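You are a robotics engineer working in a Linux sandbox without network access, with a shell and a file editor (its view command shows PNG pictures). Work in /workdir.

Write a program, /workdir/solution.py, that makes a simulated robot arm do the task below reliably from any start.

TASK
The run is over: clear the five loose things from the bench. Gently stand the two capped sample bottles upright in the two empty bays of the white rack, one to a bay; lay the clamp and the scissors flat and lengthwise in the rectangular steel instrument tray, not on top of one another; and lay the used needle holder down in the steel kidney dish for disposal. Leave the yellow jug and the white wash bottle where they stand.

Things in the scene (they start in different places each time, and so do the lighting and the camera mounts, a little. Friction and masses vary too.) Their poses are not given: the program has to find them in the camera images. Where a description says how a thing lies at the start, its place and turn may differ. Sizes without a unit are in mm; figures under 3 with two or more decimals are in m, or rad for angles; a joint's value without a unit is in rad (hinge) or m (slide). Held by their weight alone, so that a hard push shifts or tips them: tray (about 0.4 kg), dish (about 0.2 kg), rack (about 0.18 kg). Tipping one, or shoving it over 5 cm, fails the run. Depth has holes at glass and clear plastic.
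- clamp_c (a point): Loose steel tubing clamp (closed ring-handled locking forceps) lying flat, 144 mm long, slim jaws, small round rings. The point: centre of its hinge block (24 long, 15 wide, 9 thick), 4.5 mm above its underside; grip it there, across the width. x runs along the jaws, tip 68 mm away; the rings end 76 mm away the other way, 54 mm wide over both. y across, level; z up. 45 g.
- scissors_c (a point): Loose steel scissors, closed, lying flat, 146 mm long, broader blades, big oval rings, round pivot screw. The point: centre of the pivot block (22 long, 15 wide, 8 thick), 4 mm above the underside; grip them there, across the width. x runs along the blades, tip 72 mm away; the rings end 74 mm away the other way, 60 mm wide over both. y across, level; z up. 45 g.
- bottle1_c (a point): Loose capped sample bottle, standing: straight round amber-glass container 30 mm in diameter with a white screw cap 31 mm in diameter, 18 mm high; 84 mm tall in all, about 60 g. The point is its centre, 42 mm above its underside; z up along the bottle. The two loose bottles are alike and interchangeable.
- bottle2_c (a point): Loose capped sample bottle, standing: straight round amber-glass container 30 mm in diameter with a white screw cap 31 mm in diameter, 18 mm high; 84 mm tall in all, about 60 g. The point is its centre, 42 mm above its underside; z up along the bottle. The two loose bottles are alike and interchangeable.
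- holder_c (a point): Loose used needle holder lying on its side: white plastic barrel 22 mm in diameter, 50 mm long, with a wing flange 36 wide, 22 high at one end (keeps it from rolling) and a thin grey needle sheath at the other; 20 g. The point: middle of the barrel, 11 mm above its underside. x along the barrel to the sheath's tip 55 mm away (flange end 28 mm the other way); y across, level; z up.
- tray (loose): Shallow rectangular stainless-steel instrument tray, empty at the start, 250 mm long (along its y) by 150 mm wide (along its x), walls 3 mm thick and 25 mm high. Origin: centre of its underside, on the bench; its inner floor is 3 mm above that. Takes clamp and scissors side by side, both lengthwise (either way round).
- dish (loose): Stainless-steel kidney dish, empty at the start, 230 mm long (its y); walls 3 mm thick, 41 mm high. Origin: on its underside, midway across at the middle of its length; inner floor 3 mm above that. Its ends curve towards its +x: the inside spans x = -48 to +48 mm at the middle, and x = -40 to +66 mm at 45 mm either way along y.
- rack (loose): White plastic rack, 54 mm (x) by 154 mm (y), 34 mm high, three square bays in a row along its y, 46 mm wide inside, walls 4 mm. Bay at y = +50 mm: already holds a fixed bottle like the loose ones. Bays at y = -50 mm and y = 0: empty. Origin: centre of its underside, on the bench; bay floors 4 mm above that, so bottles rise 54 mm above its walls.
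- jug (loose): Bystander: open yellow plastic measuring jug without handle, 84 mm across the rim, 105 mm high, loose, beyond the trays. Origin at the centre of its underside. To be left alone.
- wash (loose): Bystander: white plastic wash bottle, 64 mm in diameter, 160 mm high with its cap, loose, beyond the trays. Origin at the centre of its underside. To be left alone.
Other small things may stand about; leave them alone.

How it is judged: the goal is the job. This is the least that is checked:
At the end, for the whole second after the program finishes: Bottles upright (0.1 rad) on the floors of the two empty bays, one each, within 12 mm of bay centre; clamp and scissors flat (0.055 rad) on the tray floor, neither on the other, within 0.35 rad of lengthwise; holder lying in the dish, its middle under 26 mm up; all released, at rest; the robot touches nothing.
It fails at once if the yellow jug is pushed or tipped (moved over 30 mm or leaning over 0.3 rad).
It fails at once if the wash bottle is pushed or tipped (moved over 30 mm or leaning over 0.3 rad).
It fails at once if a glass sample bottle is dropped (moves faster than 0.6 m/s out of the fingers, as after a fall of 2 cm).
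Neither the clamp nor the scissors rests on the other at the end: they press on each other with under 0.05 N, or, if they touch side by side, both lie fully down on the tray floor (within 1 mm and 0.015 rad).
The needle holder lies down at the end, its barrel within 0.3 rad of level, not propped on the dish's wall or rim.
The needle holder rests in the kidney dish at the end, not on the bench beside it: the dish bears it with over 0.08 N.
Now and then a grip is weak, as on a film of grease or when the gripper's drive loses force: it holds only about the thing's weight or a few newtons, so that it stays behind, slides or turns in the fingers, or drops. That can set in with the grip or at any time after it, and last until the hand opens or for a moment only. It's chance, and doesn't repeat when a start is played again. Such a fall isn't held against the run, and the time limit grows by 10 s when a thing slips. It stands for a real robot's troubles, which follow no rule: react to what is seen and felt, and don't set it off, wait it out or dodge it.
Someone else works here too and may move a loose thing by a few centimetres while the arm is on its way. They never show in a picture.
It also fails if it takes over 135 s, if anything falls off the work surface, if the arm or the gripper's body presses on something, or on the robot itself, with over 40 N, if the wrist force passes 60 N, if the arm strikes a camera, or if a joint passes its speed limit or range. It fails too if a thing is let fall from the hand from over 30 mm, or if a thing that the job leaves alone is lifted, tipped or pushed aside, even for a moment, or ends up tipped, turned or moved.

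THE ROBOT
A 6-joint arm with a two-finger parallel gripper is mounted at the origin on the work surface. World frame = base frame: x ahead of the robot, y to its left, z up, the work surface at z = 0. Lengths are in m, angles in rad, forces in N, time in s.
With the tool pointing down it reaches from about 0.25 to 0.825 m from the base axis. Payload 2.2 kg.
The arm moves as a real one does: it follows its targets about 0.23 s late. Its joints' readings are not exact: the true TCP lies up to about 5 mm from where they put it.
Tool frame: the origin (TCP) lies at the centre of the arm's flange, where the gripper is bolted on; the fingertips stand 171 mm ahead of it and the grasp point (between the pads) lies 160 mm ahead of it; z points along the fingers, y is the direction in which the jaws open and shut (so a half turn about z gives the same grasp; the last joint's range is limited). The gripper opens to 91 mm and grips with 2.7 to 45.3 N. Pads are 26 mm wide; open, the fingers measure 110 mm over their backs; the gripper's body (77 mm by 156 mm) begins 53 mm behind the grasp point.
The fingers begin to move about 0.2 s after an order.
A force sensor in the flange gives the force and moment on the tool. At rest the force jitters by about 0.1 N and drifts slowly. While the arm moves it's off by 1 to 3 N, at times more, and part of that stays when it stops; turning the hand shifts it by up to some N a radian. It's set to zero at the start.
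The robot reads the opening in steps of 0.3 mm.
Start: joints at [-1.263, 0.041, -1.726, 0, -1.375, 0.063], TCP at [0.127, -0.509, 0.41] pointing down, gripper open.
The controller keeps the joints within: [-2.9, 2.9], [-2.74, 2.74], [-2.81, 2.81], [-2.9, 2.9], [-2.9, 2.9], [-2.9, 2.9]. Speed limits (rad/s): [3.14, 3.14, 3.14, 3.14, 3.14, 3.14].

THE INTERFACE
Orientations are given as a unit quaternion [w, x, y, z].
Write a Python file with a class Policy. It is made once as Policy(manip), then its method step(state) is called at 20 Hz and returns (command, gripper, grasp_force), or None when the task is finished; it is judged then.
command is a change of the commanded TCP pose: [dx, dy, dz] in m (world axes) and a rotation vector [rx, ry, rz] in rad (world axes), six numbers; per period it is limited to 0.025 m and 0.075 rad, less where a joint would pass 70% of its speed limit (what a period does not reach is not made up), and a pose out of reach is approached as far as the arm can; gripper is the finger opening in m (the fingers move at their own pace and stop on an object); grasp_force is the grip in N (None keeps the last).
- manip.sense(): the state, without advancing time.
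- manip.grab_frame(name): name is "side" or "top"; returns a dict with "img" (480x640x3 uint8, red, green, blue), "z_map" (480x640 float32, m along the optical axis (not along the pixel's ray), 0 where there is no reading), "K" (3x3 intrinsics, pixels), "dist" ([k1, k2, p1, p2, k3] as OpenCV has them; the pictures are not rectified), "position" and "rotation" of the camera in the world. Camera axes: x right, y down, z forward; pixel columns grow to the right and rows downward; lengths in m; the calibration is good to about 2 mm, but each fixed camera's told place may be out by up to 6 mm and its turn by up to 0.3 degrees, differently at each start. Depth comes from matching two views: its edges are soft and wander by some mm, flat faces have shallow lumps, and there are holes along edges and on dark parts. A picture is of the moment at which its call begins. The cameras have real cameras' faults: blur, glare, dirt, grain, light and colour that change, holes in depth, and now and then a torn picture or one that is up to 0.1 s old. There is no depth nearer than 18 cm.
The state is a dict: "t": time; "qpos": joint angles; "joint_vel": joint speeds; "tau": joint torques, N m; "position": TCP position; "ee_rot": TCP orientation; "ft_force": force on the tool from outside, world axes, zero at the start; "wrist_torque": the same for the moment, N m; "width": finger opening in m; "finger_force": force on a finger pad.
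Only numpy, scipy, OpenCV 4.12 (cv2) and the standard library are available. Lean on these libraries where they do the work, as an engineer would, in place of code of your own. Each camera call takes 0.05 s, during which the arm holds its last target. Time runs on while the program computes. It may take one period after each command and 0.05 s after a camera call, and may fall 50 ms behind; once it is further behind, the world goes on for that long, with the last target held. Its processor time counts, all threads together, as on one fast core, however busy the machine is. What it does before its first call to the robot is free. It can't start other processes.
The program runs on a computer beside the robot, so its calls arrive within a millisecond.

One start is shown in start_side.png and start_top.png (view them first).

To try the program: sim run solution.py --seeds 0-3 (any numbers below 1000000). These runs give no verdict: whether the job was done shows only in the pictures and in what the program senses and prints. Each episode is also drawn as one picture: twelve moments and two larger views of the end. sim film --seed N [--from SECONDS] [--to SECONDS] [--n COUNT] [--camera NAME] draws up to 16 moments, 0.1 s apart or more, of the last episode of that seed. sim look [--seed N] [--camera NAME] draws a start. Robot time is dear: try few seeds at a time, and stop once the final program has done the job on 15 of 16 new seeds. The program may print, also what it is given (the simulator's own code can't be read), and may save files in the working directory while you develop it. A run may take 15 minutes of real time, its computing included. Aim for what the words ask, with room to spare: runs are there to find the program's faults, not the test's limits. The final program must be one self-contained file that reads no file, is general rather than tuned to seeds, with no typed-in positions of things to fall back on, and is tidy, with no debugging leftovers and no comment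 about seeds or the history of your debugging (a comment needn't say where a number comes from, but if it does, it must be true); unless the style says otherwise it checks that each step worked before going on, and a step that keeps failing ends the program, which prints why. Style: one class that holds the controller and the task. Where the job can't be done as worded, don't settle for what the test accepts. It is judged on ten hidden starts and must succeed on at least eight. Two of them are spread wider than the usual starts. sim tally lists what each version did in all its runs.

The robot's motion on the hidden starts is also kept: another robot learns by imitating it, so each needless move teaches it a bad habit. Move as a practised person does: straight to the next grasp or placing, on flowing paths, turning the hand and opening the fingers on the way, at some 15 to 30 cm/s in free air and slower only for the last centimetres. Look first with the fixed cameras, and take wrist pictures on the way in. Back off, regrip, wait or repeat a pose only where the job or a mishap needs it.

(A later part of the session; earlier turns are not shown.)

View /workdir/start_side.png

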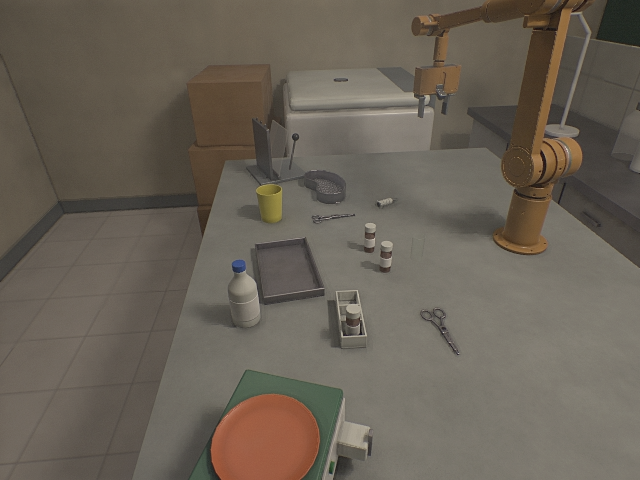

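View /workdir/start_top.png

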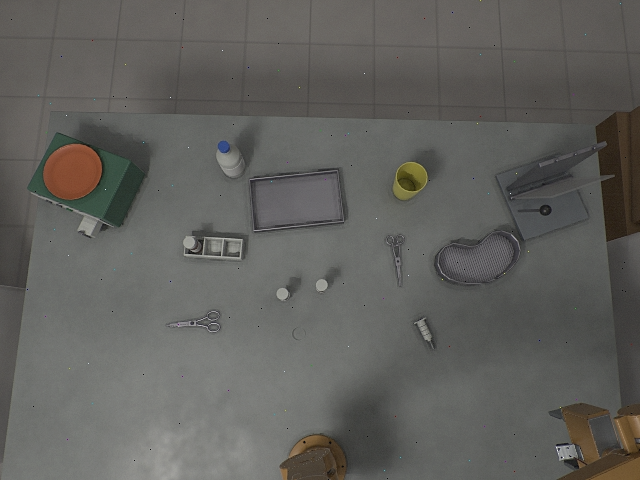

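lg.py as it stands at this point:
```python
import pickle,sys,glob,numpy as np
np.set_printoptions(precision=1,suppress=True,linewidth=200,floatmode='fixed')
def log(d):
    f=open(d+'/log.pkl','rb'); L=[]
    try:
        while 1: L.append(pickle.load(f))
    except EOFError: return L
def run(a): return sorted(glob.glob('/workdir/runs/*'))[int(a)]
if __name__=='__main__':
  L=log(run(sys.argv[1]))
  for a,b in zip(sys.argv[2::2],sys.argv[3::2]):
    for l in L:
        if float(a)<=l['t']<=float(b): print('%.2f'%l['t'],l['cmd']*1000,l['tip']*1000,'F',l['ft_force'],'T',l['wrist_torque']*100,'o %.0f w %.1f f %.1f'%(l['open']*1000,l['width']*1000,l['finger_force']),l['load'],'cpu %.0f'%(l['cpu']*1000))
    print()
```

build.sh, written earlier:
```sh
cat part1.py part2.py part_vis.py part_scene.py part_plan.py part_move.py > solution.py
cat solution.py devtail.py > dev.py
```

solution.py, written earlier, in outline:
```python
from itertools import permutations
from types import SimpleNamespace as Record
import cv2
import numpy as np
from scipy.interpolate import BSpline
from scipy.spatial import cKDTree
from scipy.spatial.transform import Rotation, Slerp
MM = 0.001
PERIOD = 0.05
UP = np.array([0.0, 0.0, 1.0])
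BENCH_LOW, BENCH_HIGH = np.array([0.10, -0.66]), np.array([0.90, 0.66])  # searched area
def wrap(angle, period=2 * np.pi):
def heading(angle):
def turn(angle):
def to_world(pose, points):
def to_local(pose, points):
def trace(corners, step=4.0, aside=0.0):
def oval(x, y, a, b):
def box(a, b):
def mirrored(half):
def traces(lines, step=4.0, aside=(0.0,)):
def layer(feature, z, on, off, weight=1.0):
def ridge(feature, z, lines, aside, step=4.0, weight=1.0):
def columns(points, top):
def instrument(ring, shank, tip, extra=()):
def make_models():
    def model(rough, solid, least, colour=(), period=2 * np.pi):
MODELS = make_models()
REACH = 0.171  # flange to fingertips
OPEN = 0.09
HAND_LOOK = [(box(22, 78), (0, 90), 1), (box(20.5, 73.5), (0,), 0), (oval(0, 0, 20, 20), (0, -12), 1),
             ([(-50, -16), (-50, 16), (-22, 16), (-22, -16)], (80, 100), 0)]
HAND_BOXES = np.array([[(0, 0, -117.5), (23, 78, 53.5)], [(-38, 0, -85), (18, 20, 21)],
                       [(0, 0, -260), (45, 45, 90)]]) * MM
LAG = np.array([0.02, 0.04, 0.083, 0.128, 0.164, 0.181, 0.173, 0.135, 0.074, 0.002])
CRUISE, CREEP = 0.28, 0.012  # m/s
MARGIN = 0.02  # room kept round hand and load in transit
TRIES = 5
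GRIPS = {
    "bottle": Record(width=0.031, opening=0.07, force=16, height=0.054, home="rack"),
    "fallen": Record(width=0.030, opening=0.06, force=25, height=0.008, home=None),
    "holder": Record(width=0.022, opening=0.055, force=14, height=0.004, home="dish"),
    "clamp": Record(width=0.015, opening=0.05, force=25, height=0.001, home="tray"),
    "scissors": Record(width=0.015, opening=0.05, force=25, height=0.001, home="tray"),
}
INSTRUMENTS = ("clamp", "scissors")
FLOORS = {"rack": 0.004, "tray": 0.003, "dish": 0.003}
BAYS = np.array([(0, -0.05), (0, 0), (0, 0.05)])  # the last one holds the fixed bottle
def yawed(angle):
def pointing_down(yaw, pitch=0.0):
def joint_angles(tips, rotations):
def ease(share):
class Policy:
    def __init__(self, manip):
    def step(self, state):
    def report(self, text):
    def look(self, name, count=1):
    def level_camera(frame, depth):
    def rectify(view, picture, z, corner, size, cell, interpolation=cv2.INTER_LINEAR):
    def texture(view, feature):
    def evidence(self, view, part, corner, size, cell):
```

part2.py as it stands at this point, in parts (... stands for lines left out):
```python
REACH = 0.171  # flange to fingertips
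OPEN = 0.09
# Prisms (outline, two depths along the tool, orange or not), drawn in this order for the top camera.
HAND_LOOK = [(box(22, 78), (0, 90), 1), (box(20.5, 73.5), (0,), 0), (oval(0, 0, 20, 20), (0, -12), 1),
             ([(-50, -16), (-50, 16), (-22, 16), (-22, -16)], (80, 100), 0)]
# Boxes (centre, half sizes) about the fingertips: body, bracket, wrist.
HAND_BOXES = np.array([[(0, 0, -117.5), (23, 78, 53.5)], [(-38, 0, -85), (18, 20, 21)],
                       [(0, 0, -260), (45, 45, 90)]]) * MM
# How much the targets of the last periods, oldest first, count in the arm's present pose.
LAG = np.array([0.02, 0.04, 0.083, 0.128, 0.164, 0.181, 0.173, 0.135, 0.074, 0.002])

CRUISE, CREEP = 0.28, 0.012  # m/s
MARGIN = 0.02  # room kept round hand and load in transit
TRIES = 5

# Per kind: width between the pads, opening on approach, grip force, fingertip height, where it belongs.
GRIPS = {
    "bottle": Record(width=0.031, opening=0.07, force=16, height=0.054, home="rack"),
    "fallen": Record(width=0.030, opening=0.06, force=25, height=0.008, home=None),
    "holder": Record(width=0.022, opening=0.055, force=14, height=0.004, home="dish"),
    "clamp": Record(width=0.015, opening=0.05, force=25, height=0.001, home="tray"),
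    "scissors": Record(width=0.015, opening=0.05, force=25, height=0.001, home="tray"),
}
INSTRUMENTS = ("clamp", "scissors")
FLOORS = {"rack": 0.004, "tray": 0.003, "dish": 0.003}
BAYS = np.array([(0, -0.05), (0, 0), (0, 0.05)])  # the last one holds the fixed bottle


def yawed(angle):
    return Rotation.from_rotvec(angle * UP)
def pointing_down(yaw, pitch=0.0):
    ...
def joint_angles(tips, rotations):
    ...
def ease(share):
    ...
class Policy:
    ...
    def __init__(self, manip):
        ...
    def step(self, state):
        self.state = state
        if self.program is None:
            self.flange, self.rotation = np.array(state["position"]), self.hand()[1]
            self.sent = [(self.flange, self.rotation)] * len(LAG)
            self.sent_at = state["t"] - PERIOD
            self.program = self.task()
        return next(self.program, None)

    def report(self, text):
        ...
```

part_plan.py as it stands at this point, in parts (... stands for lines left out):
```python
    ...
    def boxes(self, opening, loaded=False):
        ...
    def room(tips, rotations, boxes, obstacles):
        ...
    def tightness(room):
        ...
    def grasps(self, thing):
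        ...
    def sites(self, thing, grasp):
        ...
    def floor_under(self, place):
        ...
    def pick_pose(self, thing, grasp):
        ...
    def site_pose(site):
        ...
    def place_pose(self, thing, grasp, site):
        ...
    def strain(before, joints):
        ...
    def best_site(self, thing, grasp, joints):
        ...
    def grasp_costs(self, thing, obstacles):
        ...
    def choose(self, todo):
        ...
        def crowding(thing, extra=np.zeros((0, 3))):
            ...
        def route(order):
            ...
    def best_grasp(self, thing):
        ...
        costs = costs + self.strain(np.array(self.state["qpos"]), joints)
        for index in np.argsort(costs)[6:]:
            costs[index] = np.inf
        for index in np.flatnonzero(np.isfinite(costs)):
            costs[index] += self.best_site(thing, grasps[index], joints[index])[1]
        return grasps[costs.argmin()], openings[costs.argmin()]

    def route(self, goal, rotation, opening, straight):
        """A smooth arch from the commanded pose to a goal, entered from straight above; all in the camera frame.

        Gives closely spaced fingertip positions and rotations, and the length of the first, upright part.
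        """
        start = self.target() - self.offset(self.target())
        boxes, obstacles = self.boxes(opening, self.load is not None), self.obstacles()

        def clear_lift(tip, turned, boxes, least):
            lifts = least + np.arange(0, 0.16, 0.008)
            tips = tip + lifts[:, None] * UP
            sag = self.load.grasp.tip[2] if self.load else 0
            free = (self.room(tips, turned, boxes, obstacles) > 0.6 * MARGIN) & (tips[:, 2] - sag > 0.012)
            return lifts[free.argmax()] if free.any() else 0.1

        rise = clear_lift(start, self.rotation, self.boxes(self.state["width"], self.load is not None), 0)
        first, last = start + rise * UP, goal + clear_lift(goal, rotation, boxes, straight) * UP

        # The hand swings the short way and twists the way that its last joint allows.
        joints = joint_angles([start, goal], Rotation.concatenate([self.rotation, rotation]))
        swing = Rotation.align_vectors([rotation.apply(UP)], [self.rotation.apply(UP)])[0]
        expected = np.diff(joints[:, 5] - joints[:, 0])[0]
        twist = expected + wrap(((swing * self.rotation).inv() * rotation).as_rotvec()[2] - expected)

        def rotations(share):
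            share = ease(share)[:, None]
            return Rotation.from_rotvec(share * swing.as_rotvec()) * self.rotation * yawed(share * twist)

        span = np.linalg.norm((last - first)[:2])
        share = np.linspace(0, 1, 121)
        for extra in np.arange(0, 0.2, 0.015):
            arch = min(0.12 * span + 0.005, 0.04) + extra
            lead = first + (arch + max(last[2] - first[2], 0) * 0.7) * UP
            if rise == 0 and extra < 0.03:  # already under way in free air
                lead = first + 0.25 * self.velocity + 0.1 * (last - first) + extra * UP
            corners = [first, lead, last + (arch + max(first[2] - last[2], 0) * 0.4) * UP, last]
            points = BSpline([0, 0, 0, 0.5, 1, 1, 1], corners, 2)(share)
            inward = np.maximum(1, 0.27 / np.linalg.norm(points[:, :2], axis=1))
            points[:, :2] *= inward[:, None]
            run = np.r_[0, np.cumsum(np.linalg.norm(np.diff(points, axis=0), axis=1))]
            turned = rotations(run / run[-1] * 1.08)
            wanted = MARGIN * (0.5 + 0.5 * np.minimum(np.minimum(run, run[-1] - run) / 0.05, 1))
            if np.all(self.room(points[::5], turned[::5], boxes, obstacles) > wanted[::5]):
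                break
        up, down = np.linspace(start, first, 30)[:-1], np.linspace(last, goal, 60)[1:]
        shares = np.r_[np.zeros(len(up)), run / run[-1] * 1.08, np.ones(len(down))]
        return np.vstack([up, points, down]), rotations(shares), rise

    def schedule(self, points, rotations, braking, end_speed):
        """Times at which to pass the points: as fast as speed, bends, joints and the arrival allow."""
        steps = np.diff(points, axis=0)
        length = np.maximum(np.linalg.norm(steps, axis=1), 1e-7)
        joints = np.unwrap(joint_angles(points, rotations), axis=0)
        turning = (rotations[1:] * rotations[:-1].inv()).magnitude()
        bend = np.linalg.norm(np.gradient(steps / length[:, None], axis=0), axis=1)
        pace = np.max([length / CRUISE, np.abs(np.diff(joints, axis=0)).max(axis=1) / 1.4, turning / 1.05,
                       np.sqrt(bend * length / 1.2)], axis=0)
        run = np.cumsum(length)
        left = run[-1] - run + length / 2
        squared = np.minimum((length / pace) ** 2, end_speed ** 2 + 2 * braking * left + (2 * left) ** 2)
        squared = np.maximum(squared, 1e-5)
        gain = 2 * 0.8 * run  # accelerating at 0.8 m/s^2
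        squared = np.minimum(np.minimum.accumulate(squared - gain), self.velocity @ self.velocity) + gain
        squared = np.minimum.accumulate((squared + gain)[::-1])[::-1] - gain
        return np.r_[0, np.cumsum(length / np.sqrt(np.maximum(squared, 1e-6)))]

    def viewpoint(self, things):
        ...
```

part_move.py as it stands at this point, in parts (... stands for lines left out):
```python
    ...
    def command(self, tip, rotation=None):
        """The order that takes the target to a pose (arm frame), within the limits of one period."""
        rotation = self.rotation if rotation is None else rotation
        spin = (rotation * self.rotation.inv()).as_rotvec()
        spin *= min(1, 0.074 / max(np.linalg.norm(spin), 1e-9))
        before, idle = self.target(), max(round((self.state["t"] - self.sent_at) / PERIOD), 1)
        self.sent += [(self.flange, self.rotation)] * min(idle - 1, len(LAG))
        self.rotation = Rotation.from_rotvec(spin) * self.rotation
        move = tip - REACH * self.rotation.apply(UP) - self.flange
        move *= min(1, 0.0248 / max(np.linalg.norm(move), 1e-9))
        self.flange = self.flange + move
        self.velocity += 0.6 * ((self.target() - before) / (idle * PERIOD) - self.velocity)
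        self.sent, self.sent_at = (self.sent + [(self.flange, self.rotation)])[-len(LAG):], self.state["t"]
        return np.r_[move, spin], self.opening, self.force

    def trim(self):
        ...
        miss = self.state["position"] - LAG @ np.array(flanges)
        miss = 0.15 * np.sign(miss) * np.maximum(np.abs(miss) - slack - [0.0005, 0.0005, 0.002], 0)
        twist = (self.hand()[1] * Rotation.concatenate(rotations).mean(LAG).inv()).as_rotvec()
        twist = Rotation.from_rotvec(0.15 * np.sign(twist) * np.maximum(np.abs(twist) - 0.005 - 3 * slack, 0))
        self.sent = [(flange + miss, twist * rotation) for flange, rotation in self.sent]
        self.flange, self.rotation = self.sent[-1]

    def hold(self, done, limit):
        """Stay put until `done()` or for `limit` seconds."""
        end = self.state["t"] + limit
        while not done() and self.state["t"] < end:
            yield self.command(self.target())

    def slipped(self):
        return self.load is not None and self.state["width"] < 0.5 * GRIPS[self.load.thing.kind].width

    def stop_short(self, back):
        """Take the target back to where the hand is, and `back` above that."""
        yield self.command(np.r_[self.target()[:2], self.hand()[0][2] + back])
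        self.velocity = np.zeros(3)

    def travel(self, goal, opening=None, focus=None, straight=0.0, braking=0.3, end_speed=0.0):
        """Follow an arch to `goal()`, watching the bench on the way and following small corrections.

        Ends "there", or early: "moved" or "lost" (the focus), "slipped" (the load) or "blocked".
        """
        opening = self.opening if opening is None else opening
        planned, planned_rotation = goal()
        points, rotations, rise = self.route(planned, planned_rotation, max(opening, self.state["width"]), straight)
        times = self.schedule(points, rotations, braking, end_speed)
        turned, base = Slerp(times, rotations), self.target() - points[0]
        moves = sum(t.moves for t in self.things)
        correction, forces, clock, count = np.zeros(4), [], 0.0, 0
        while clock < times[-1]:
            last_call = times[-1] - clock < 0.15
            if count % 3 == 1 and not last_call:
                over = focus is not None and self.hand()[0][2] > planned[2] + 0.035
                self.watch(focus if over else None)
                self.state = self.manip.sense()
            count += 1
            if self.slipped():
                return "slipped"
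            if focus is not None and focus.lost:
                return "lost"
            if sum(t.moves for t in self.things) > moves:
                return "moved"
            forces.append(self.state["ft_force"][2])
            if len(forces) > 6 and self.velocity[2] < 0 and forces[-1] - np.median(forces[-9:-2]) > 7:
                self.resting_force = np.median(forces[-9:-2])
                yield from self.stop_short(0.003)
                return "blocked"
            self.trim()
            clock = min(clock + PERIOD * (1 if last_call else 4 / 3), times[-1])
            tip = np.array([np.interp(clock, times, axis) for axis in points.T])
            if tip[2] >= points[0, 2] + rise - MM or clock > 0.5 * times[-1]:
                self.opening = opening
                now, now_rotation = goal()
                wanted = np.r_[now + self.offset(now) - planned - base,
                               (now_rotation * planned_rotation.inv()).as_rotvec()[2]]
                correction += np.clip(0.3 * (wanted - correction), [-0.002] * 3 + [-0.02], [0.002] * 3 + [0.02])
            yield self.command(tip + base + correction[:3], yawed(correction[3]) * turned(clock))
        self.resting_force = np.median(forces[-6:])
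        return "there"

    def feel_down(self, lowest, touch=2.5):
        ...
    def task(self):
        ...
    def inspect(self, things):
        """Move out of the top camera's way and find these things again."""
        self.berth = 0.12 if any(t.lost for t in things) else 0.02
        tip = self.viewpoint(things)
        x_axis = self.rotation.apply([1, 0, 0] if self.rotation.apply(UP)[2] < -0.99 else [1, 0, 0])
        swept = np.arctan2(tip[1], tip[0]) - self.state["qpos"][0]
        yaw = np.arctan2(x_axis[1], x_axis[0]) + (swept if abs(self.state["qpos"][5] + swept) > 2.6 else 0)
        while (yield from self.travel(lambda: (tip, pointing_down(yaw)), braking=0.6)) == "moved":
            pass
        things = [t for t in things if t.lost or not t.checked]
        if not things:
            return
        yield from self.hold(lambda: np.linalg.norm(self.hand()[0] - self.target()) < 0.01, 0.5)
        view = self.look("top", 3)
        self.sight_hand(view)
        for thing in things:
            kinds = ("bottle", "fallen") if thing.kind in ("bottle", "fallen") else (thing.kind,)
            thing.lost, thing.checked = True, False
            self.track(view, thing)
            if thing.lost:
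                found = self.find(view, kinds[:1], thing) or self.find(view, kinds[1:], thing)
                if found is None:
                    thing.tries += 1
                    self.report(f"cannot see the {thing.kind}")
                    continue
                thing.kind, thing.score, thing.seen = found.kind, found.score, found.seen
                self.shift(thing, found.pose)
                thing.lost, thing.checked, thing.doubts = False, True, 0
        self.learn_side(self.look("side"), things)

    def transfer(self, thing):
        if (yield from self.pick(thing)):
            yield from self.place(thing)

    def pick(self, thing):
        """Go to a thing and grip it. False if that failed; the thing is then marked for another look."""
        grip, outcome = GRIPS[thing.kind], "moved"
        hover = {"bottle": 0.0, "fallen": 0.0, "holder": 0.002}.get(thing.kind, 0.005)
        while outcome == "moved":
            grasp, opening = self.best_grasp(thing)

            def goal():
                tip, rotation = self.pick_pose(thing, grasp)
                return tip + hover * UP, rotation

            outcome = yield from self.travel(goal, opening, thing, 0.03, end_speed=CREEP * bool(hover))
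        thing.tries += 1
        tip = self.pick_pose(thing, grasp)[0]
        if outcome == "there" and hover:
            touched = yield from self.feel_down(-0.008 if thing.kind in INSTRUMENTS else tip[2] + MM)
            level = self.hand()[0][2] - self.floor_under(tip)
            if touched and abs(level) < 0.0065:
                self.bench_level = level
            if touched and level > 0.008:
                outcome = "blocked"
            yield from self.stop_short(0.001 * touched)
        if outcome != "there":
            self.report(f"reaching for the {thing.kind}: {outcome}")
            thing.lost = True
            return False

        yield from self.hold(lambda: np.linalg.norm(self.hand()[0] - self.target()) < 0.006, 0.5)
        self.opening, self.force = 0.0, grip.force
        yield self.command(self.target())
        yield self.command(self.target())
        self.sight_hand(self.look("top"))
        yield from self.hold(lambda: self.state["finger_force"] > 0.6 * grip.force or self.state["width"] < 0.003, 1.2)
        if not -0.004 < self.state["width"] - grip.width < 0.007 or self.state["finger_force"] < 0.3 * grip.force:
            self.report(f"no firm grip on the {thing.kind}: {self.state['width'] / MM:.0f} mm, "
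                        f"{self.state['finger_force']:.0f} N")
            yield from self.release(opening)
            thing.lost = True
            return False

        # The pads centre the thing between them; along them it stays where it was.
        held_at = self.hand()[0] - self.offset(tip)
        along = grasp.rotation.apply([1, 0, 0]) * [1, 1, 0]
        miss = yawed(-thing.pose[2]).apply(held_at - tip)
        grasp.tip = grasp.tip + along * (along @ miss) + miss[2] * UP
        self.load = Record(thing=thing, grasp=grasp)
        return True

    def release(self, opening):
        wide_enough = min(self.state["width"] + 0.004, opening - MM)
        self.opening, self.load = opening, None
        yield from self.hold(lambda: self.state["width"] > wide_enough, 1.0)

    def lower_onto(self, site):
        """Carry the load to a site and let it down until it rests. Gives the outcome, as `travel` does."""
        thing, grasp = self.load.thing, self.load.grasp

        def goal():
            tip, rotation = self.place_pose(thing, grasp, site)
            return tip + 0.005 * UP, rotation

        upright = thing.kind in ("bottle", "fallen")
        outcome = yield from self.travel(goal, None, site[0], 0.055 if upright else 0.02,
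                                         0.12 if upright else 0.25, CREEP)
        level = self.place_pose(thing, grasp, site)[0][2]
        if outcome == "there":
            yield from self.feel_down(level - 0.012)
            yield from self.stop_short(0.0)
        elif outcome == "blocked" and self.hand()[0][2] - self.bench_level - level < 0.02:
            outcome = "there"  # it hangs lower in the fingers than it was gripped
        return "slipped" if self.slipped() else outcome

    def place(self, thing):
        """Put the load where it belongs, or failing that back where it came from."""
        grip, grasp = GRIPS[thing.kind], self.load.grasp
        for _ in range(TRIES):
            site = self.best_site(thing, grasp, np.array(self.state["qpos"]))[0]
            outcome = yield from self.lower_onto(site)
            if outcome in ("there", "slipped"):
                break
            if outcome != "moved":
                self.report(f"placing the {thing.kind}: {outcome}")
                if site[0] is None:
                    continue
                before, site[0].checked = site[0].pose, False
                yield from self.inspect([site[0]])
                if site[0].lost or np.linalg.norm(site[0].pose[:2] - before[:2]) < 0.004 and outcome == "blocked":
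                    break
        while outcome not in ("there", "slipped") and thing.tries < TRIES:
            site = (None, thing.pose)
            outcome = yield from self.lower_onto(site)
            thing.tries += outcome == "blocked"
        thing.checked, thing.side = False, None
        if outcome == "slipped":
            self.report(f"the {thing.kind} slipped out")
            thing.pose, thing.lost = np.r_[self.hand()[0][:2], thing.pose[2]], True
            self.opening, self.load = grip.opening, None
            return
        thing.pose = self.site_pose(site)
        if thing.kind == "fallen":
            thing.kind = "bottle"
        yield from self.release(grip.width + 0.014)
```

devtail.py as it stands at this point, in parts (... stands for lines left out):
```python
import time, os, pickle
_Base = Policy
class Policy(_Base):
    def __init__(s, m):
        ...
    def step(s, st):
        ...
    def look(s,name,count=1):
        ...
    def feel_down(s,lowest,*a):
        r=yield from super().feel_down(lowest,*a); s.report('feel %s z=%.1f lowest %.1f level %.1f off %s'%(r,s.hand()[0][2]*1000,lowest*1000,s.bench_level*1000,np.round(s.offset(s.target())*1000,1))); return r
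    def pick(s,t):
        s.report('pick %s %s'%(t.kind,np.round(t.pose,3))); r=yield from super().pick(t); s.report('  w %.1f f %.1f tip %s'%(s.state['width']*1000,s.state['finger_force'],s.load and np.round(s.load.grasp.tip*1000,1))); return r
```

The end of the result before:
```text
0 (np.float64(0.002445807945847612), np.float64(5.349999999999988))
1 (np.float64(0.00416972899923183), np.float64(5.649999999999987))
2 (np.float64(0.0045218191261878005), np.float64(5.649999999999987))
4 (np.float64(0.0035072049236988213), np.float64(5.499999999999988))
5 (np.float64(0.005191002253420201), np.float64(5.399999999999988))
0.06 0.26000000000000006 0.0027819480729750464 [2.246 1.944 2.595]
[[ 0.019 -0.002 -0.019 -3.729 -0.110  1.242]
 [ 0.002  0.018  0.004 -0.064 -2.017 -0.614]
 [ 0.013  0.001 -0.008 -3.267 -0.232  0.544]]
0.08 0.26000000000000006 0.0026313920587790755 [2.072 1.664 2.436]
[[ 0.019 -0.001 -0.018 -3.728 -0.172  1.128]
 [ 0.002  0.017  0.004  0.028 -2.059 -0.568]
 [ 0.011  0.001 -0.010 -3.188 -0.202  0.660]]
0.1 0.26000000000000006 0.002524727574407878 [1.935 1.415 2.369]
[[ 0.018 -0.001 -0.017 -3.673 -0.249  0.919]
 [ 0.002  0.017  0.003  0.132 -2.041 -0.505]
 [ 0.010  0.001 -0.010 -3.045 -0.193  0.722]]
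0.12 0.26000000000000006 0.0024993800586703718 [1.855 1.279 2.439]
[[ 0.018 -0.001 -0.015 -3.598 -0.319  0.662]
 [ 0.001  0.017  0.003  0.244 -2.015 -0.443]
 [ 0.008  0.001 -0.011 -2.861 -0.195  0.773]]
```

```bash
cd /workdir; python3 - <<'E'
def sub(f,a,b):
    s=open(f).read(); assert a in s,(f,a); open(f,'w').write(s.replace(a,b))
def between(f,a,b,new):
    s=open(f).read(); i=s.index(a); j=s.index(b,i) if b else len(s); open(f,'w').write(s[:i]+new+s[j:])
between('part2.py',"# How much the targets","\nCRUISE","")
sub('part2.py',"            self.sent = [(self.flange, self.rotation)] * len(LAG)\n","")
sub('part2.py','force=14, height=0.004','force=14, height=0.005')
sub('part_plan.py','''rise = clear_lift(start, self.rotation, self.boxes(self.state["width"], self.load is not None), 0)''',
'''rise = clear_lift(start, self.rotation, boxes, lift)''')
sub('part_plan.py',"def route(self, goal, rotation, opening, straight):","def route(self, goal, rotation, opening, lift, straight):")
between('part_plan.py',"        for extra in np.arange(0, 0.2, 0.015):","            arch =","        best = None\n        for extra in np.arange(0, 0.15, 0.015):\n")
between('part_plan.py',"            wanted = MARGIN","        up, down =",'''            wanted = MARGIN * (0.5 + 0.5 * np.minimum(np.minimum(run, run[-1] - run) / 0.05, 1))
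            spare = (self.room(points[::5], turned[::5], boxes, obstacles) - wanted[::5]).min()
            if best is None or spare > best[0] + MM:
                best = spare, points, run
            if spare > 0:
                break
        _, points, run = best
''')
sub('part_plan.py',"def schedule(self, points, rotations, braking, end_speed):","def schedule(self, points, rotations, arrival):")
between('part_plan.py',"        squared = np.minimum((length / pace)","        gain =",'''        squared = np.minimum((length / pace) ** 2, arrival.final ** 2 + 0.5 * left + (2 * left) ** 2)
        squared = np.minimum(squared, arrival.slow ** 2 + 0.8 * np.maximum(left - arrival.zone, 0))
''')
sub('part2.py','INSTRUMENTS = (','''# How a move ends: straight down for at least `straight`, at most `slow` within the last `zone`, at speed `final`.
FREE = Record(straight=0.0, zone=0.0, slow=CRUISE, final=0.0)
AROUND = Record(straight=0.03, zone=0.01, slow=0.06, final=0.0)
ONTO = Record(straight=0.025, zone=0.005, slow=0.028, final=CREEP)
INTO = Record(straight=0.055, zone=0.036, slow=0.05, final=CREEP)
INSTRUMENTS = (''')
f='part_move.py'
sub(f,"        self.sent += [(self.flange, self.rotation)] * min(idle - 1, len(LAG))\n","")
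sub(f,'''        self.sent, self.sent_at = (self.sent + [(self.flange, self.rotation)])[-len(LAG):], self.state["t"]''','''        self.sent_at = self.state["t"]''')
between(f,"    def trim(","    def hold(","")
sub(f,"            self.trim()\n","")
between(f,"    def travel(",'        turned, base','''    def travel(self, goal, arrival, opening=None, focus=None, lift=0.0):
        """Follow an arch to `goal()`, watching the bench on the way and following small corrections.

        Ends "there", or early: "moved" or "lost" (the focus), "weak" or "slipped" (the grip), or "blocked".
        """
        opening = self.opening if opening is None else opening
        planned, planned_rotation = goal()
        widest = max(opening, self.state["width"])
        points, rotations, rise = self.route(planned, planned_rotation, widest, lift, arrival.straight)
        times = self.schedule(points, rotations, arrival)
''')
sub(f,'''            if focus is not None and focus.lost:''','''            if lift and clock < 0.3 and self.state["finger_force"] < 0.4 * self.force:
                return "weak"
            if focus is not None and focus.lost:''')
sub(f,"(tip, pointing_down(yaw)), braking=0.6)","(tip, pointing_down(yaw)), FREE)")
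sub(f,"self.rotation.apply([1, 0, 0] if self.rotation.apply(UP)[2] < -0.99 else [1, 0, 0])","self.rotation.apply([1, 0, 0])")
between(f,"    def transfer(","    def release(",'''    def transfer(self, thing):
        """Pick a thing and place it; after a mishap it is marked for another look."""
        grasp = yield from self.reach(thing)
        while grasp is not None and (yield from self.grip(thing, grasp)):
            resting = self.target(), self.rotation
            if (yield from self.place(thing)) != "weak":
                return
            self.report(f"the grip on the {thing.kind} went weak: gripping afresh")
            yield from self.hold(lambda: False, 0.4, *resting)
            yield from self.release(GRIPS[thing.kind].width + 0.01)
            thing.tries += 1
        thing.lost = True

    def reach(self, thing):
        """Bring the open fingers round a thing. Gives the grasp, or None."""
        flat, outcome = thing.kind in INSTRUMENTS, "moved"
        while outcome == "moved":
            grasp, opening = self.best_grasp(thing)

            def goal():
                tip, rotation = self.pick_pose(thing, grasp)
                return tip + 0.004 * flat * UP, rotation

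            outcome = yield from self.travel(goal, ONTO if flat else AROUND, opening, thing)
        thing.tries += 1
        if outcome == "there" and flat:  # too thin for the arm's own idea of height: feel for the bench
            touched = yield from self.feel_down(-0.008)
            level = self.hand()[0][2] - self.floor_under(thing.pose)
            yield from self.stop_short(0.0028)
            if touched and level < 0.0065:
                self.bench_level = level
            else:
                outcome = "blocked" if touched else "no bench felt"
        if outcome != "there":
            self.report(f"reaching for the {thing.kind}: {outcome}")
            return None
        return grasp

    def grip(self, thing, grasp):
        """Close the fingers. True if the right width is firmly between them."""
        grip, opening = GRIPS[thing.kind], self.opening
        yield from self.hold(lambda: np.linalg.norm(self.hand()[0] - self.target()) < 0.008, 0.5)
        while True:
            self.opening, self.force, widths = 0.0, grip.force, []
            while len(widths) < 9 or widths[-3] - widths[-1] > MM:
                yield self.command(self.target())
                widths.append(self.state["width"])
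                if len(widths) == 3:
                    self.sight_hand(self.look("top"))
                if self.state["finger_force"] > 0.8 * grip.force and widths[-1] < grip.width + 0.002:
                    break
            fits = -0.004 < self.state["width"] - grip.width < 0.007
            if fits and self.state["finger_force"] > 0.5 * grip.force:
                break
            self.report(f"no firm grip on the {thing.kind}: {self.state['width'] / MM:.0f} mm, "
                        f"{self.state['finger_force']:.0f} N")
            yield from self.release(grip.width + 0.01 if fits else opening)
            thing.tries += fits
            if not fits or thing.tries > TRIES:
                return False

        # The pads centre the thing between them; along them it stays where it was.
        tip = self.pick_pose(thing, grasp)[0]
        miss = yawed(-thing.pose[2]).apply(self.hand()[0] - self.offset(tip) - tip)
        along = grasp.rotation.apply([1, 0, 0]) * [1, 1, 0]
        held = Record(tip=grasp.tip + along * (along @ miss) + miss[2] * UP, rotation=grasp.rotation)
        self.load = Record(thing=thing, grasp=held)
        return True

''')
sub(f,'''    def hold(self, done, limit):
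        """Stay put until `done()` or for `limit` seconds."""
        end = self.state["t"] + limit
        while not done() and self.state["t"] < end:
            yield self.command(self.target())''','''    def hold(self, done, limit, tip=None, rotation=None):
        """Stay put, or at a pose close by, until `done()` or for `limit` seconds."""
        end = self.state["t"] + limit
        while not done() and self.state["t"] < end:
            yield self.command(self.target() if tip is None else tip, rotation)''')
sub(f,"def lower_onto(self, site):","def lower_onto(self, site, lift=0.0):")
between(f,'        upright = thing.kind in','        level =','''        outcome = yield from self.travel(goal, INTO if thing.kind == "bottle" else ONTO, None, site[0], lift)
''')
sub(f,"stop_short(0.0)","stop_short(0.001)")
sub(f,'''        for _ in range(TRIES):
            site = self.best_site(thing, grasp, np.array(self.state["qpos"]))[0]
            outcome = yield from self.lower_onto(site)
''','''        for attempt in range(TRIES):
            site = self.best_site(thing, grasp, np.array(self.state["qpos"]))[0]
            first_lift = attempt == 0 and thing.kind == "bottle" and thing.tries < TRIES
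            outcome = yield from self.lower_onto(site, 0.035 * first_lift)
            if outcome == "weak":
                return outcome
''')
sub(f,'''            self.opening, self.load = grip.opening, None
            return''','''            self.opening, self.load = grip.opening, None
            return outcome''')
open(f,'a').write("        return outcome\n")
sub('devtail.py',"def pick(s,t):\n        s.report('pick %s %s'%(t.kind,np.round(t.pose,3))); r=yield from super().pick(t);","def grip(s,t,g):\n        r=yield from super().grip(t,g); s.report('grip %s %s z %.1f'%(t.kind,np.round(t.pose,3),s.hand()[0][2]*1000)+")
sub('devtail.py',"+ s.report('  w %.1f","+('  w %.1f")
sub('devtail.py',"s.load.grasp.tip*1000,1))); return r","s.load.grasp.tip*1000,1)))); return r")
E
sh build.sh; tail -4 devtail.py; time sim run dev.py --seeds 1-3
```

```text
    def feel_down(s,lowest,*a):
        r=yield from super().feel_down(lowest,*a); s.report('feel %s z=%.1f lowest %.1f level %.1f off %s'%(r,s.hand()[0][2]*1000,lowest*1000,s.bench_level*1000,np.round(s.offset(s.target())*1000,1))); return r
    def grip(s,t,g):
        r=yield from super().grip(t,g); s.report('grip %s %s z %.1f'%(t.kind,np.round(t.pose,3),s.hand()[0][2]*1000)+('  w %.1f f %.1f tip %s'%(s.state['width']*1000,s.state['finger_force'],s.load and np.round(s.load.grasp.tip*1000,1)))); return r
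seed 1: ran (1.65 s, 0.2 s of it while the program computed)
  peaks (forces smoothed over 0.04 s; joint_speed as a share of its limit): {'wrist_N': 0.02, 'joint_speed': 0.0}
  printed:
       0.0 s  cannot find the bottle
    /workdir/runs/1799218388142285116
        bottle [-314.5 -192.3] -0.03
seed 2: ran (38.58 s, 0.33 s of it while the program computed)
  peaks (forces smoothed over 0.04 s; joint_speed as a share of its limit): {'wrist_N': 16.91, 'joint_speed': 0.48}; upsets: ['clamp was moved 19 mm at 2.3 s']
  printed:
       3.4 s  grip bottle [ 0.382 -0.309  0.   ] z 55.0  w 30.3 f 16.0 tip [-0.1  0.5 55. ]
       3.4 s  the clamp has moved by [17. -9.] mm
       6.6 s  feel True z=55.6 lowest 47.0 level 0.0 off [-6.1  6.1  0. ]
      10.0 s  feel True z=0.5 lowest -8.0 level 0.0 off [-7.4  1.   0. ]
      10.7 s  grip clamp [ 0.519 -0.187  3.403] z 0.4  w 14.8 f 25.9 tip [-0.4  0.  -0.1]
      13.6 s  feel True z=3.7 lowest -9.1 level 0.5 off [-7.4 -1.6  0.5]
      16.2 s  grip bottle [0.545 0.109 0.   ] z 55.5  w 30.3 f 16.0 tip [ 0.2  0.6 55. ]
      20.6 s  feel True z=59.8 lowest 47.0 level 0.5 off [-6.2  5.7  0.5]
      24.4 s  grip holder [0.478 0.047 5.042] z 6.5  w 21.8 f 14.0 tip [2.5 0.  6. ]
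      27.3 s  feel True z=10.1 lowest -3.0 level 0.5 off [-6.4 -3.3  0.5]
      30.3 s  feel True z=0.7 lowest -8.0 level 0.5 off [-5.5 -4.4  0.5]
      30.9 s  grip scissors [0.413 0.39  2.261] z 0.5  w 14.8 f 26.2 tip [ 1.2 -0.  -0.2]
      34.3 s  feel True z=3.9 lowest -9.2 level 0.7 off [-7.3 -2.7  0.7]
      37.3 s  all five things are put away
    /workdir/runs/1799218388163047894
        bottle [ -0.8 -48.7] -0.15
        bottle [1.  4.4] 0.25
        holder [ 2.5 12.9] -1.59
        scissors [-32.8   1.6] -1.56
        clamp [27.1 -1. ] 1.58
seed 3: ran (41.18 s, 0.18 s of it while the program computed)
  peaks (forces smoothed over 0.04 s; joint_speed as a share of its limit): {'wrist_N': 21.6, 'joint_speed': 0.42}; upsets: ['clamp was moved 25 mm at 5.8 s']
  printed:
       3.3 s  feel True z=0.6 lowest -8.0 level 0.0 off [-4.5  4.2  0. ]
       3.9 s  grip scissors [ 0.426 -0.386  4.927] z 0.6  w 14.8 f 25.5 tip [ 1.1  0.  -0.1]
       6.0 s  the clamp has moved by [-13.  21.] mm
       8.4 s  feel True z=3.9 lowest -9.1 level 0.6 off [-4.3 -3.   0.6]
      11.4 s  grip bottle [0.408 0.167 0.   ] z 55.6  w 30.3 f 16.0 tip [-0.   0.3 55. ]
      15.1 s  feel True z=60.4 lowest 47.0 level 0.6 off [-6.7 -1.4  0.6]
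      17.8 s  grip bottle [ 0.488 -0.138  0.   ] z 55.6  w 30.3 f 16.0 tip [ 0.  -1.2 54.9]
      20.5 s  feel True z=59.9 lowest 46.9 level 0.6 off [-6.6 -1.1  0.6]
      25.1 s  feel True z=-0.0 lowest -8.0 level 0.6 off [-3.9 -4.9  0.6]
      25.8 s  grip clamp [0.358 0.237 3.91 ] z 2.0  w 14.8 f 25.0 tip [0.6 0.  2. ]
      28.5 s  feel True z=5.5 lowest -7.0 level -0.0 off [-4.7 -3.5 -0. ]
      31.4 s  grip holder [0.5   0.06  0.909] z 6.0  w 21.8 f 14.1 tip [1.8 0.  6. ]
      34.7 s  feel True z=9.4 lowest -3.0 level -0.0 off [-5.3  3.2 -0. ]
      37.6 s  cannot see the clamp
      38.3 s  cannot see the clamp
      39.0 s  cannot see the clamp
      39.7 s  cannot see the clamp
      39.7 s  giving up after 5 tries on: clamp
    /workdir/runs/1799218388276468134
        bottle [ -0.5 -51.5] -0.02
        bottle [-0.5 -1. ] -0.02
        holder [  3.5 -10.4] 1.50
        clamp [ 32.5 -31. ] -1.59
        scissors [-26.5   0.4] -1.58
seed 2 drawn, picture: /workdir/pics/film_18_2.png
seed 3 drawn, picture: /workdir/pics/film_18_3.png
3 run

real	4m37.949s
user	0m0.051s
sys	0m0.021s
```

View /workdir/pics/film_18_3.png

```bash
cd /workdir; cat > rp.py <<'E'
from lg import *
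from solution import *
import solution
np.set_printoptions(precision=3,suppress=True,linewidth=200)
def frames(d,name=''): return sorted(glob.glob(d+'/f*'+name+'.pkl'))
_r={}
def view(fn):
    d=pickle.load(open(fn,'rb')); c=Record(**d['cam']); key=c.place.tobytes()
    if key not in _r:
        px=np.mgrid[:480,:640][::-1].reshape(2,-1).T.astype(np.float32)
        _r[key]=(np.dstack([cv2.undistortPoints(px[:,None],c.K,c.dist).reshape(480,640,2),np.ones((480,640))])@c.rotation.T).astype(np.float32)
    c.rays=_r[key]; z=d['depth']
    return Record(name=d['name'],camera=c,state=d['st'],image=d['img'],depth=z,height=np.where(z>0,z*c.rays[...,2]+np.float32(c.place[2]),np.float32('nan')),maps={})
def crop(p,v,xy,z=0,r=.13,cell=.0006):
    n=int(2*r/cell); o=p.rectify(v,v.image,z,np.array(xy)-r,(n,n),cell,cv2.INTER_CUBIC)[...,::-1]
    h=p.rectify(v,v.height,z,np.array(xy)-r,(n,n),cell,cv2.INTER_NEAREST); hc=cv2.applyColorMap(np.clip(np.nan_to_num(h)/.1*255,0,255).astype(np.uint8),cv2.COLORMAP_TURBO); hc[np.isnan(h)]=0
    return np.vstack([o.transpose(1,0,2)[::-1,::-1],hc.transpose(1,0,2)[::-1,::-1]])
p=Policy(None)
E
cat > d2.py <<'E'
from rp import *
v=view(frames(run(-3),'top')[0]); print([(f.pose,round(f.score,2),round(f.seen,2)) for f in p.candidates(v,'bottle',count=5)])
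a=crop(p,v,(.447,.364),.084,.05,.0006*.05/.13); b=crop(p,v,(.402,-.254),.084,.05,.0006*.05/.13)
v=view(frames(run(-1),'top')[-1]); c=crop(p,v,(.636,.276),.005)
for k in INSTRUMENTS: print([(f.pose,round(f.score,2),round(f.seen,2)) for f in p.candidates(v,k,count=10)[:4]])
L=log(run(-1))
for k,ps,_,_ in L[-1]['things'][-2:]: print(k,p.fit(v,k,ps))
n=min(len(a),len(c)); cv2.imwrite('pics/p.png',np.hstack([a[:n],b[:n],c[:n]]))
E
python3 d2.py;  python3 lg.py -1 3 4.3 24.8 26| cut -c1-130
```

View /workdir/pics/p.png

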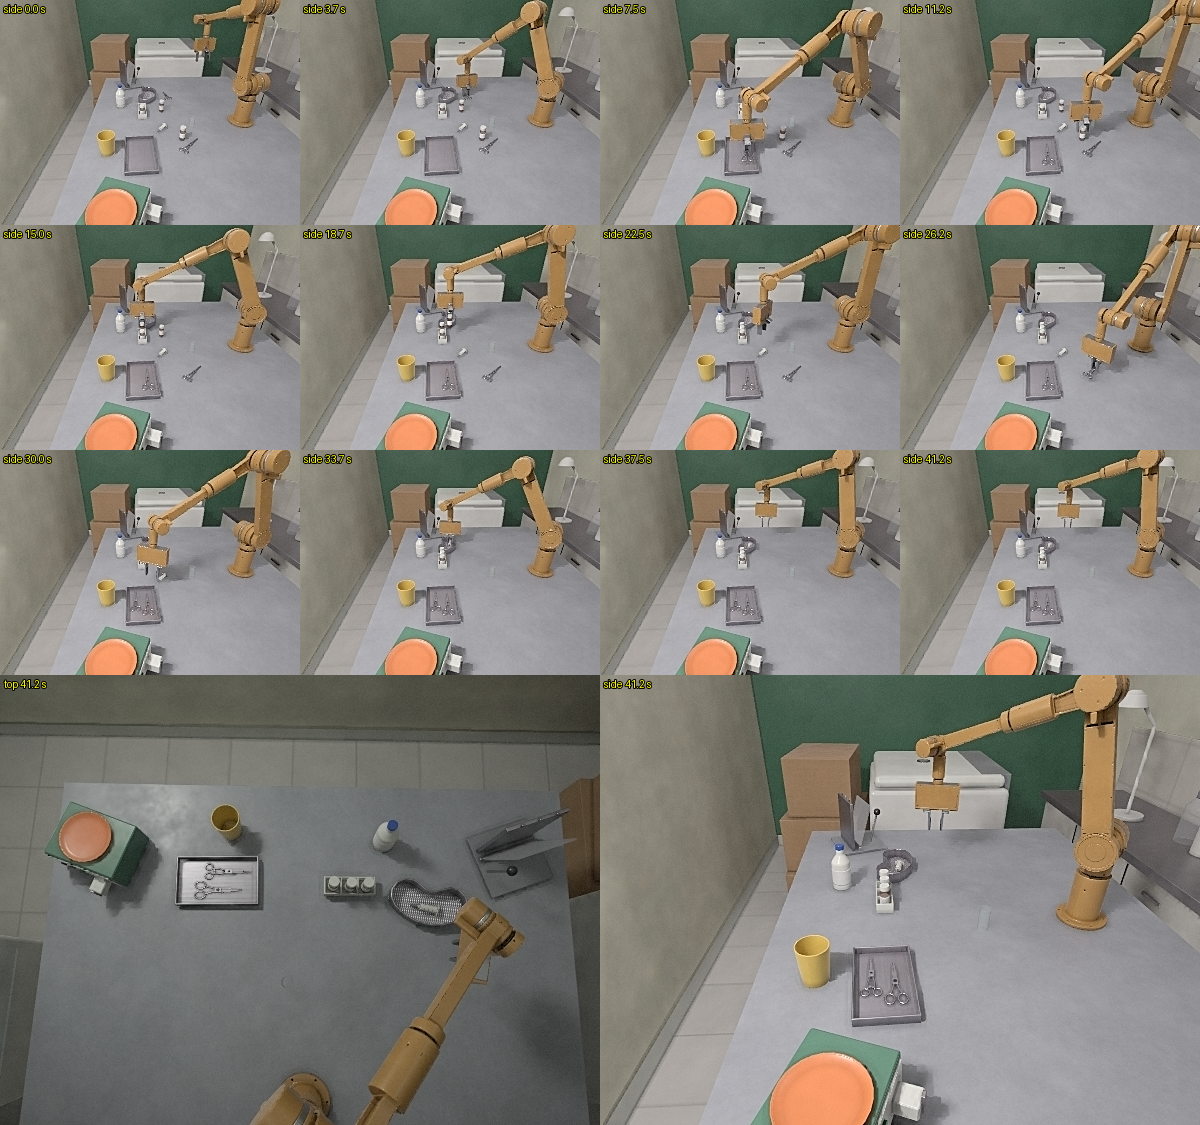

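```text
[(array([ 0.711, -0.003,  0.000]), np.float64(0.66), np.float64(0.71)), (array([ 0.402, -0.254,  0.000]), np.float64(0.64), np.float64(0.67)), (array([0.833, 0.240, 0.000]), np.float64(0.39), np.float64(0.8)), (array([0.823, 0.196, 0.000]), np.float64(0.37), np.float64(0.9)), (array([0.582, 0.617, 0.000]), np.float64(0.36), np.float64(0.95))]
[(array([ 0.730, -0.520,  0.455]), np.float64(0.28), np.float64(0.88)), (array([ 0.616, -0.625,  5.174]), np.float64(0.28), np.float64(0.98)), (array([ 0.676, -0.541,  3.403]), np.float64(0.27), np.float64(0.86)), (array([0.606, 0.136, 3.249]), np.float64(0.27), np.float64(1.0))]
[(array([ 0.728, -0.522,  0.471]), np.float64(0.28), np.float64(0.88)), (array([0.652, 0.139, 3.298]), np.float64(0.26), np.float64(0.99)), (array([0.613, 0.135, 3.231]), np.float64(0.24), np.float64(1.0)), (array([ 0.687, -0.537,  3.398]), np.float64(0.24), np.float64(0.85))]
clamp namespace(kind='clamp', pose=array([ 0.662,  0.245, -1.578]), score=np.float64(0.27469616074735276), seen=np.float64(1.0000000000000004))
scissors namespace(kind='scissors', pose=array([ 0.603,  0.276, -1.555]), score=np.float64(0.2861556039061612), seen=np.float64(1.0000000000000002))
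3.03 [ 421.8 -383.2   -1.0] [ 422.2 -383.4    3.4] F [ 0.2 -0.6 -0.8] T [0.4 0.8 0.9] o 50 w 50.0 f 0.0 None cpu 0
3.08 [ 421.8 -383.2   -1.6] [ 422.2 -383.4    2.7] F [-0.4 -0.2 -0.9] T [-0.6 -0.3  1.1] o 50 w 50.0 f 0.0 None cpu 0
3.13 [ 421.8 -383.2   -2.2] [ 422.1 -383.4    2.1] F [-0.1 -0.8 -0.6] T [ 0.0 -0.3  0.0] o 50 w 50.0 f 0.0 None cpu 0
3.18 [ 421.8 -383.2   -2.8] [ 422.1 -383.4    1.4] F [ 0.3 -0.5 -0.3] T [ 0.1  0.8 -0.6] o 50 w 50.0 f 0.0 None cpu 0
3.23 [ 421.8 -383.2   -3.4] [ 422.1 -383.4    0.8] F [-0.1 -1.1 -0.5] T [-1.2  0.2 -0.6] o 50 w 50.0 f 0.0 None cpu 1
3.28 [ 421.8 -383.2    3.4] [ 422.1 -383.4    0.6] F [-1.1  1.4  9.6] T [43.1 51.1 -7.5] o 50 w 50.0 f 4.9 None cpu 3
3.33 [ 421.8 -383.2    3.4] [ 422.1 -383.4    0.6] F [-0.6  2.5 11.9] T [62.1 46.5 -9.4] o 0 w 50.0 f 6.1 None cpu 0
3.38 [ 421.8 -383.2    3.4] [ 422.1 -383.4    0.6] F [-0.8  2.5 12.1] T [61.5 49.4 -8.9] o 0 w 50.0 f 6.2 None cpu 0
3.43 [ 421.8 -383.2    3.4] [ 422.1 -383.4    0.6] F [-0.7  2.5 11.9] T [ 61.6  50.1 -10.6] o 0 w 50.0 f 6.2 None cpu 0
3.48 [ 421.8 -383.2    3.4] [ 422.1 -383.4    0.6] F [-0.4  2.4 11.7] T [ 61.8  49.6 -10.1] o 0 w 50.0 f 6.2 None cpu 38
3.58 [ 421.8 -383.2    3.4] [ 421.1 -383.6    0.5] F [-10.0  -0.6  11.0] T [ -8.3 195.0  -0.1] o 0 w 47.7 f 6.0 None cpu 1
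3.63 [ 421.8 -383.2    3.4] [ 421.1 -383.8    0.6] F [-3.3 -0.8  5.1] T [-1.5 72.5 -0.9] o 0 w 43.3 f 3.2 None cpu 1
3.68 [ 421.8 -383.2    3.4] [ 421.1 -383.7    0.5] F [-2.8 -1.0  5.2] T [-5.3 64.1 -0.2] o 0 w 38.1 f 2.9 None cpu 0
3.73 [ 421.8 -383.2    3.4] [ 421.1 -383.8    0.5] F [-2.7 -1.0  4.8] T [-5.9 57.6  0.5] o 0 w 32.6 f 2.8 None cpu 1
3.78 [ 421.8 -383.2    3.4] [ 421.1 -383.8    0.5] F [-2.9 -0.9  4.8] T [-6.4 49.8  2.6] o 0 w 27.2 f 2.7 None cpu 0
3.83 [ 421.8 -383.2    3.4] [ 421.1 -383.7    0.6] F [-2.3 -0.7  4.4] T [-4.1 43.7  0.8] o 0 w 21.5 f 2.7 None cpu 0
3.88 [ 421.8 -383.2    3.4] [ 421.2 -383.7    0.5] F [-1.9 -0.7  4.1] T [-4.2 36.0 -0.6] o 0 w 16.1 f 2.5 None cpu 0
3.93 [ 421.8 -383.2    6.7] [ 421.1 -383.8    0.6] F [-2.2 -0.4  4.6] T [-0.7 39.7  1.4] o 0 w 14.8 f 25.5 scissors cpu 49
3.98 [ 421.8 -383.2   13.4] [ 421.1 -383.7    0.6] F [-2.6 -0.5  4.5] T [-1.4 41.8  1.8] o 0 w 14.8 f 25.5 scissors cpu 88
4.08 [ 422.0 -382.9   24.0] [ 421.3 -383.7    0.8] F [-0.8  0.1 -1.2] T [ 1.0 -0.5 -0.4] o 0 w 14.8 f 25.0 scissors cpu 1
4.13 [ 423.0 -379.6   37.8] [ 420.9 -383.4    1.8] F [ 0.2 -0.5 -1.9] T [ 1.8 -1.0 -0.3] o 0 w 14.8 f 25.0 scissors cpu 0
4.18 [ 425.4 -371.0   52.2] [ 419.4 -382.3    8.4] F [ 0.6  0.1 -3.1] T [ 1.2 -1.2  0.9] o 0 w 14.8 f 25.0 scissors cpu 94
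4.28 [ 429.0 -357.7   64.8] [ 418.8 -381.6   14.5] F [-0.0 -0.5 -1.1] T [-1.4  0.9  0.7] o 0 w 14.8 f 25.0 scissors cpu 0

24.83 [353.9 231.9  -1.0] [354.2 232.1   3.3] F [-3.5 -1.3 -0.7] T [-0.9  5.4  0.5] o 50 w 50.0 f 0.0 None cpu 0
24.88 [353.9 231.9  -1.6] [354.2 232.1   2.7] F [-3.8 -1.2 -0.5] T [-0.1  4.7 -0.2] o 50 w 50.0 f 0.0 None cpu 0
24.93 [353.9 231.9  -2.2] [354.1 232.1   2.0] F [-3.3 -1.2 -0.6] T [0.1 4.1 0.3] o 50 w 50.0 f 0.0 None cpu 0
24.98 [353.9 231.9  -2.8] [354.1 232.1   1.4] F [-3.6 -0.4 -1.0] T [-0.6  5.3  1.2] o 50 w 50.0 f 0.0 None cpu 1
25.03 [353.9 231.9  -3.4] [354.1 232.1   0.8] F [-3.1 -0.4 -0.2] T [0.3 4.3 2.2] o 50 w 50.0 f 0.0 None cpu 0
25.08 [353.9 231.9  -4.0] [354.1 232.1   0.1] F [-3.6 -0.6 -0.4] T [-0.6  4.5  1.9] o 50 w 50.0 f 0.0 None cpu 0
25.13 [353.9 231.9   2.8] [354.1 232.1  -0.0] F [-6.6 -2.2 16.7] T [-16.0  91.1   4.3] o 50 w 50.0 f 8.7 None cpu 2
25.18 [353.9 231.9   2.8] [354.1 232.1  -0.0] F [-7.3 -2.6 20.8] T [-24.4 111.3   5.0] o 0 w 50.0 f 10.4 None cpu 1
25.23 [353.9 231.9   2.8] [354.1 232.1  -0.0] F [-7.6 -2.4 21.0] T [-25.6 114.4   5.8] o 0 w 50.0 f 10.6 None cpu 0
25.28 [353.9 231.9   2.8] [354.1 232.1  -0.0] F [-7.9 -2.6 20.7] T [-26.3 113.2   4.9] o 0 w 50.0 f 10.6 None cpu 0
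25.33 [353.9 231.9   2.8] [354.1 232.1  -0.0] F [-7.4 -2.8 19.8] T [-24.6 107.8   5.0] o 0 w 50.0 f 9.8 None cpu 42
25.43 [353.9 231.9   2.8] [353.9 232.4   0.0] F [-5.2  0.7  5.8] T [33.1 47.5 -0.6] o 0 w 47.7 f 2.8 None cpu 0
25.48 [353.9 231.9   2.8] [353.9 232.5   0.1] F [-4.7  0.0  3.3] T [25.9 34.5 -1.2] o 0 w 43.3 f 1.7 None cpu 0
25.53 [353.9 231.9   2.8] [353.9 232.4   0.1] F [-3.6 -0.3  0.2] T [13.4 13.2  0.1] o 0 w 38.1 f 0.4 None cpu 0
25.58 [353.9 231.9   2.8] [353.5 232.1   0.3] F [-3.6 -0.9 -0.6] T [0.1 5.3 0.3] o 0 w 32.6 f 0.0 None cpu 0
25.63 [353.9 231.9   2.8] [353.3 232.0   0.7] F [-3.0 -1.7 -0.5] T [-0.4  5.6  2.6] o 0 w 26.9 f 0.0 None cpu 0
25.68 [353.9 231.9   2.8] [353.3 231.9   1.1] F [-3.5 -1.9 -0.3] T [-0.7  3.6  0.6] o 0 w 21.5 f 0.0 None cpu 0
25.73 [353.9 231.9   2.8] [353.3 231.9   1.6] F [-4.4 -0.9 -0.3] T [ 5.9 10.0 -1.2] o 0 w 16.1 f 0.1 None cpu 0
25.78 [353.9 231.9   6.0] [353.3 232.0   2.0] F [-3.5 -1.0 -0.7] T [-0.1  5.6  0.3] o 0 w 14.8 f 25.0 clamp cpu 34
25.83 [353.9 231.9  12.8] [353.3 231.9   2.6] F [-3.2 -1.3 -0.8] T [-1.4  3.6  1.4] o 0 w 14.8 f 25.0 clamp cpu 122
25.93 [354.0 232.7  23.2] [353.1 231.8   3.2] F [-3.0 -1.5 -1.1] T [-0.3  4.6  0.7] o 0 w 14.8 f 25.0 clamp cpu 2
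25.98 [358.1 233.2  35.1] [352.9 231.6   4.2] F [-3.0 -1.6 -2.9] T [0.3 3.4 0.7] o 0 w 14.8 f 25.0 clamp cpu 1
```

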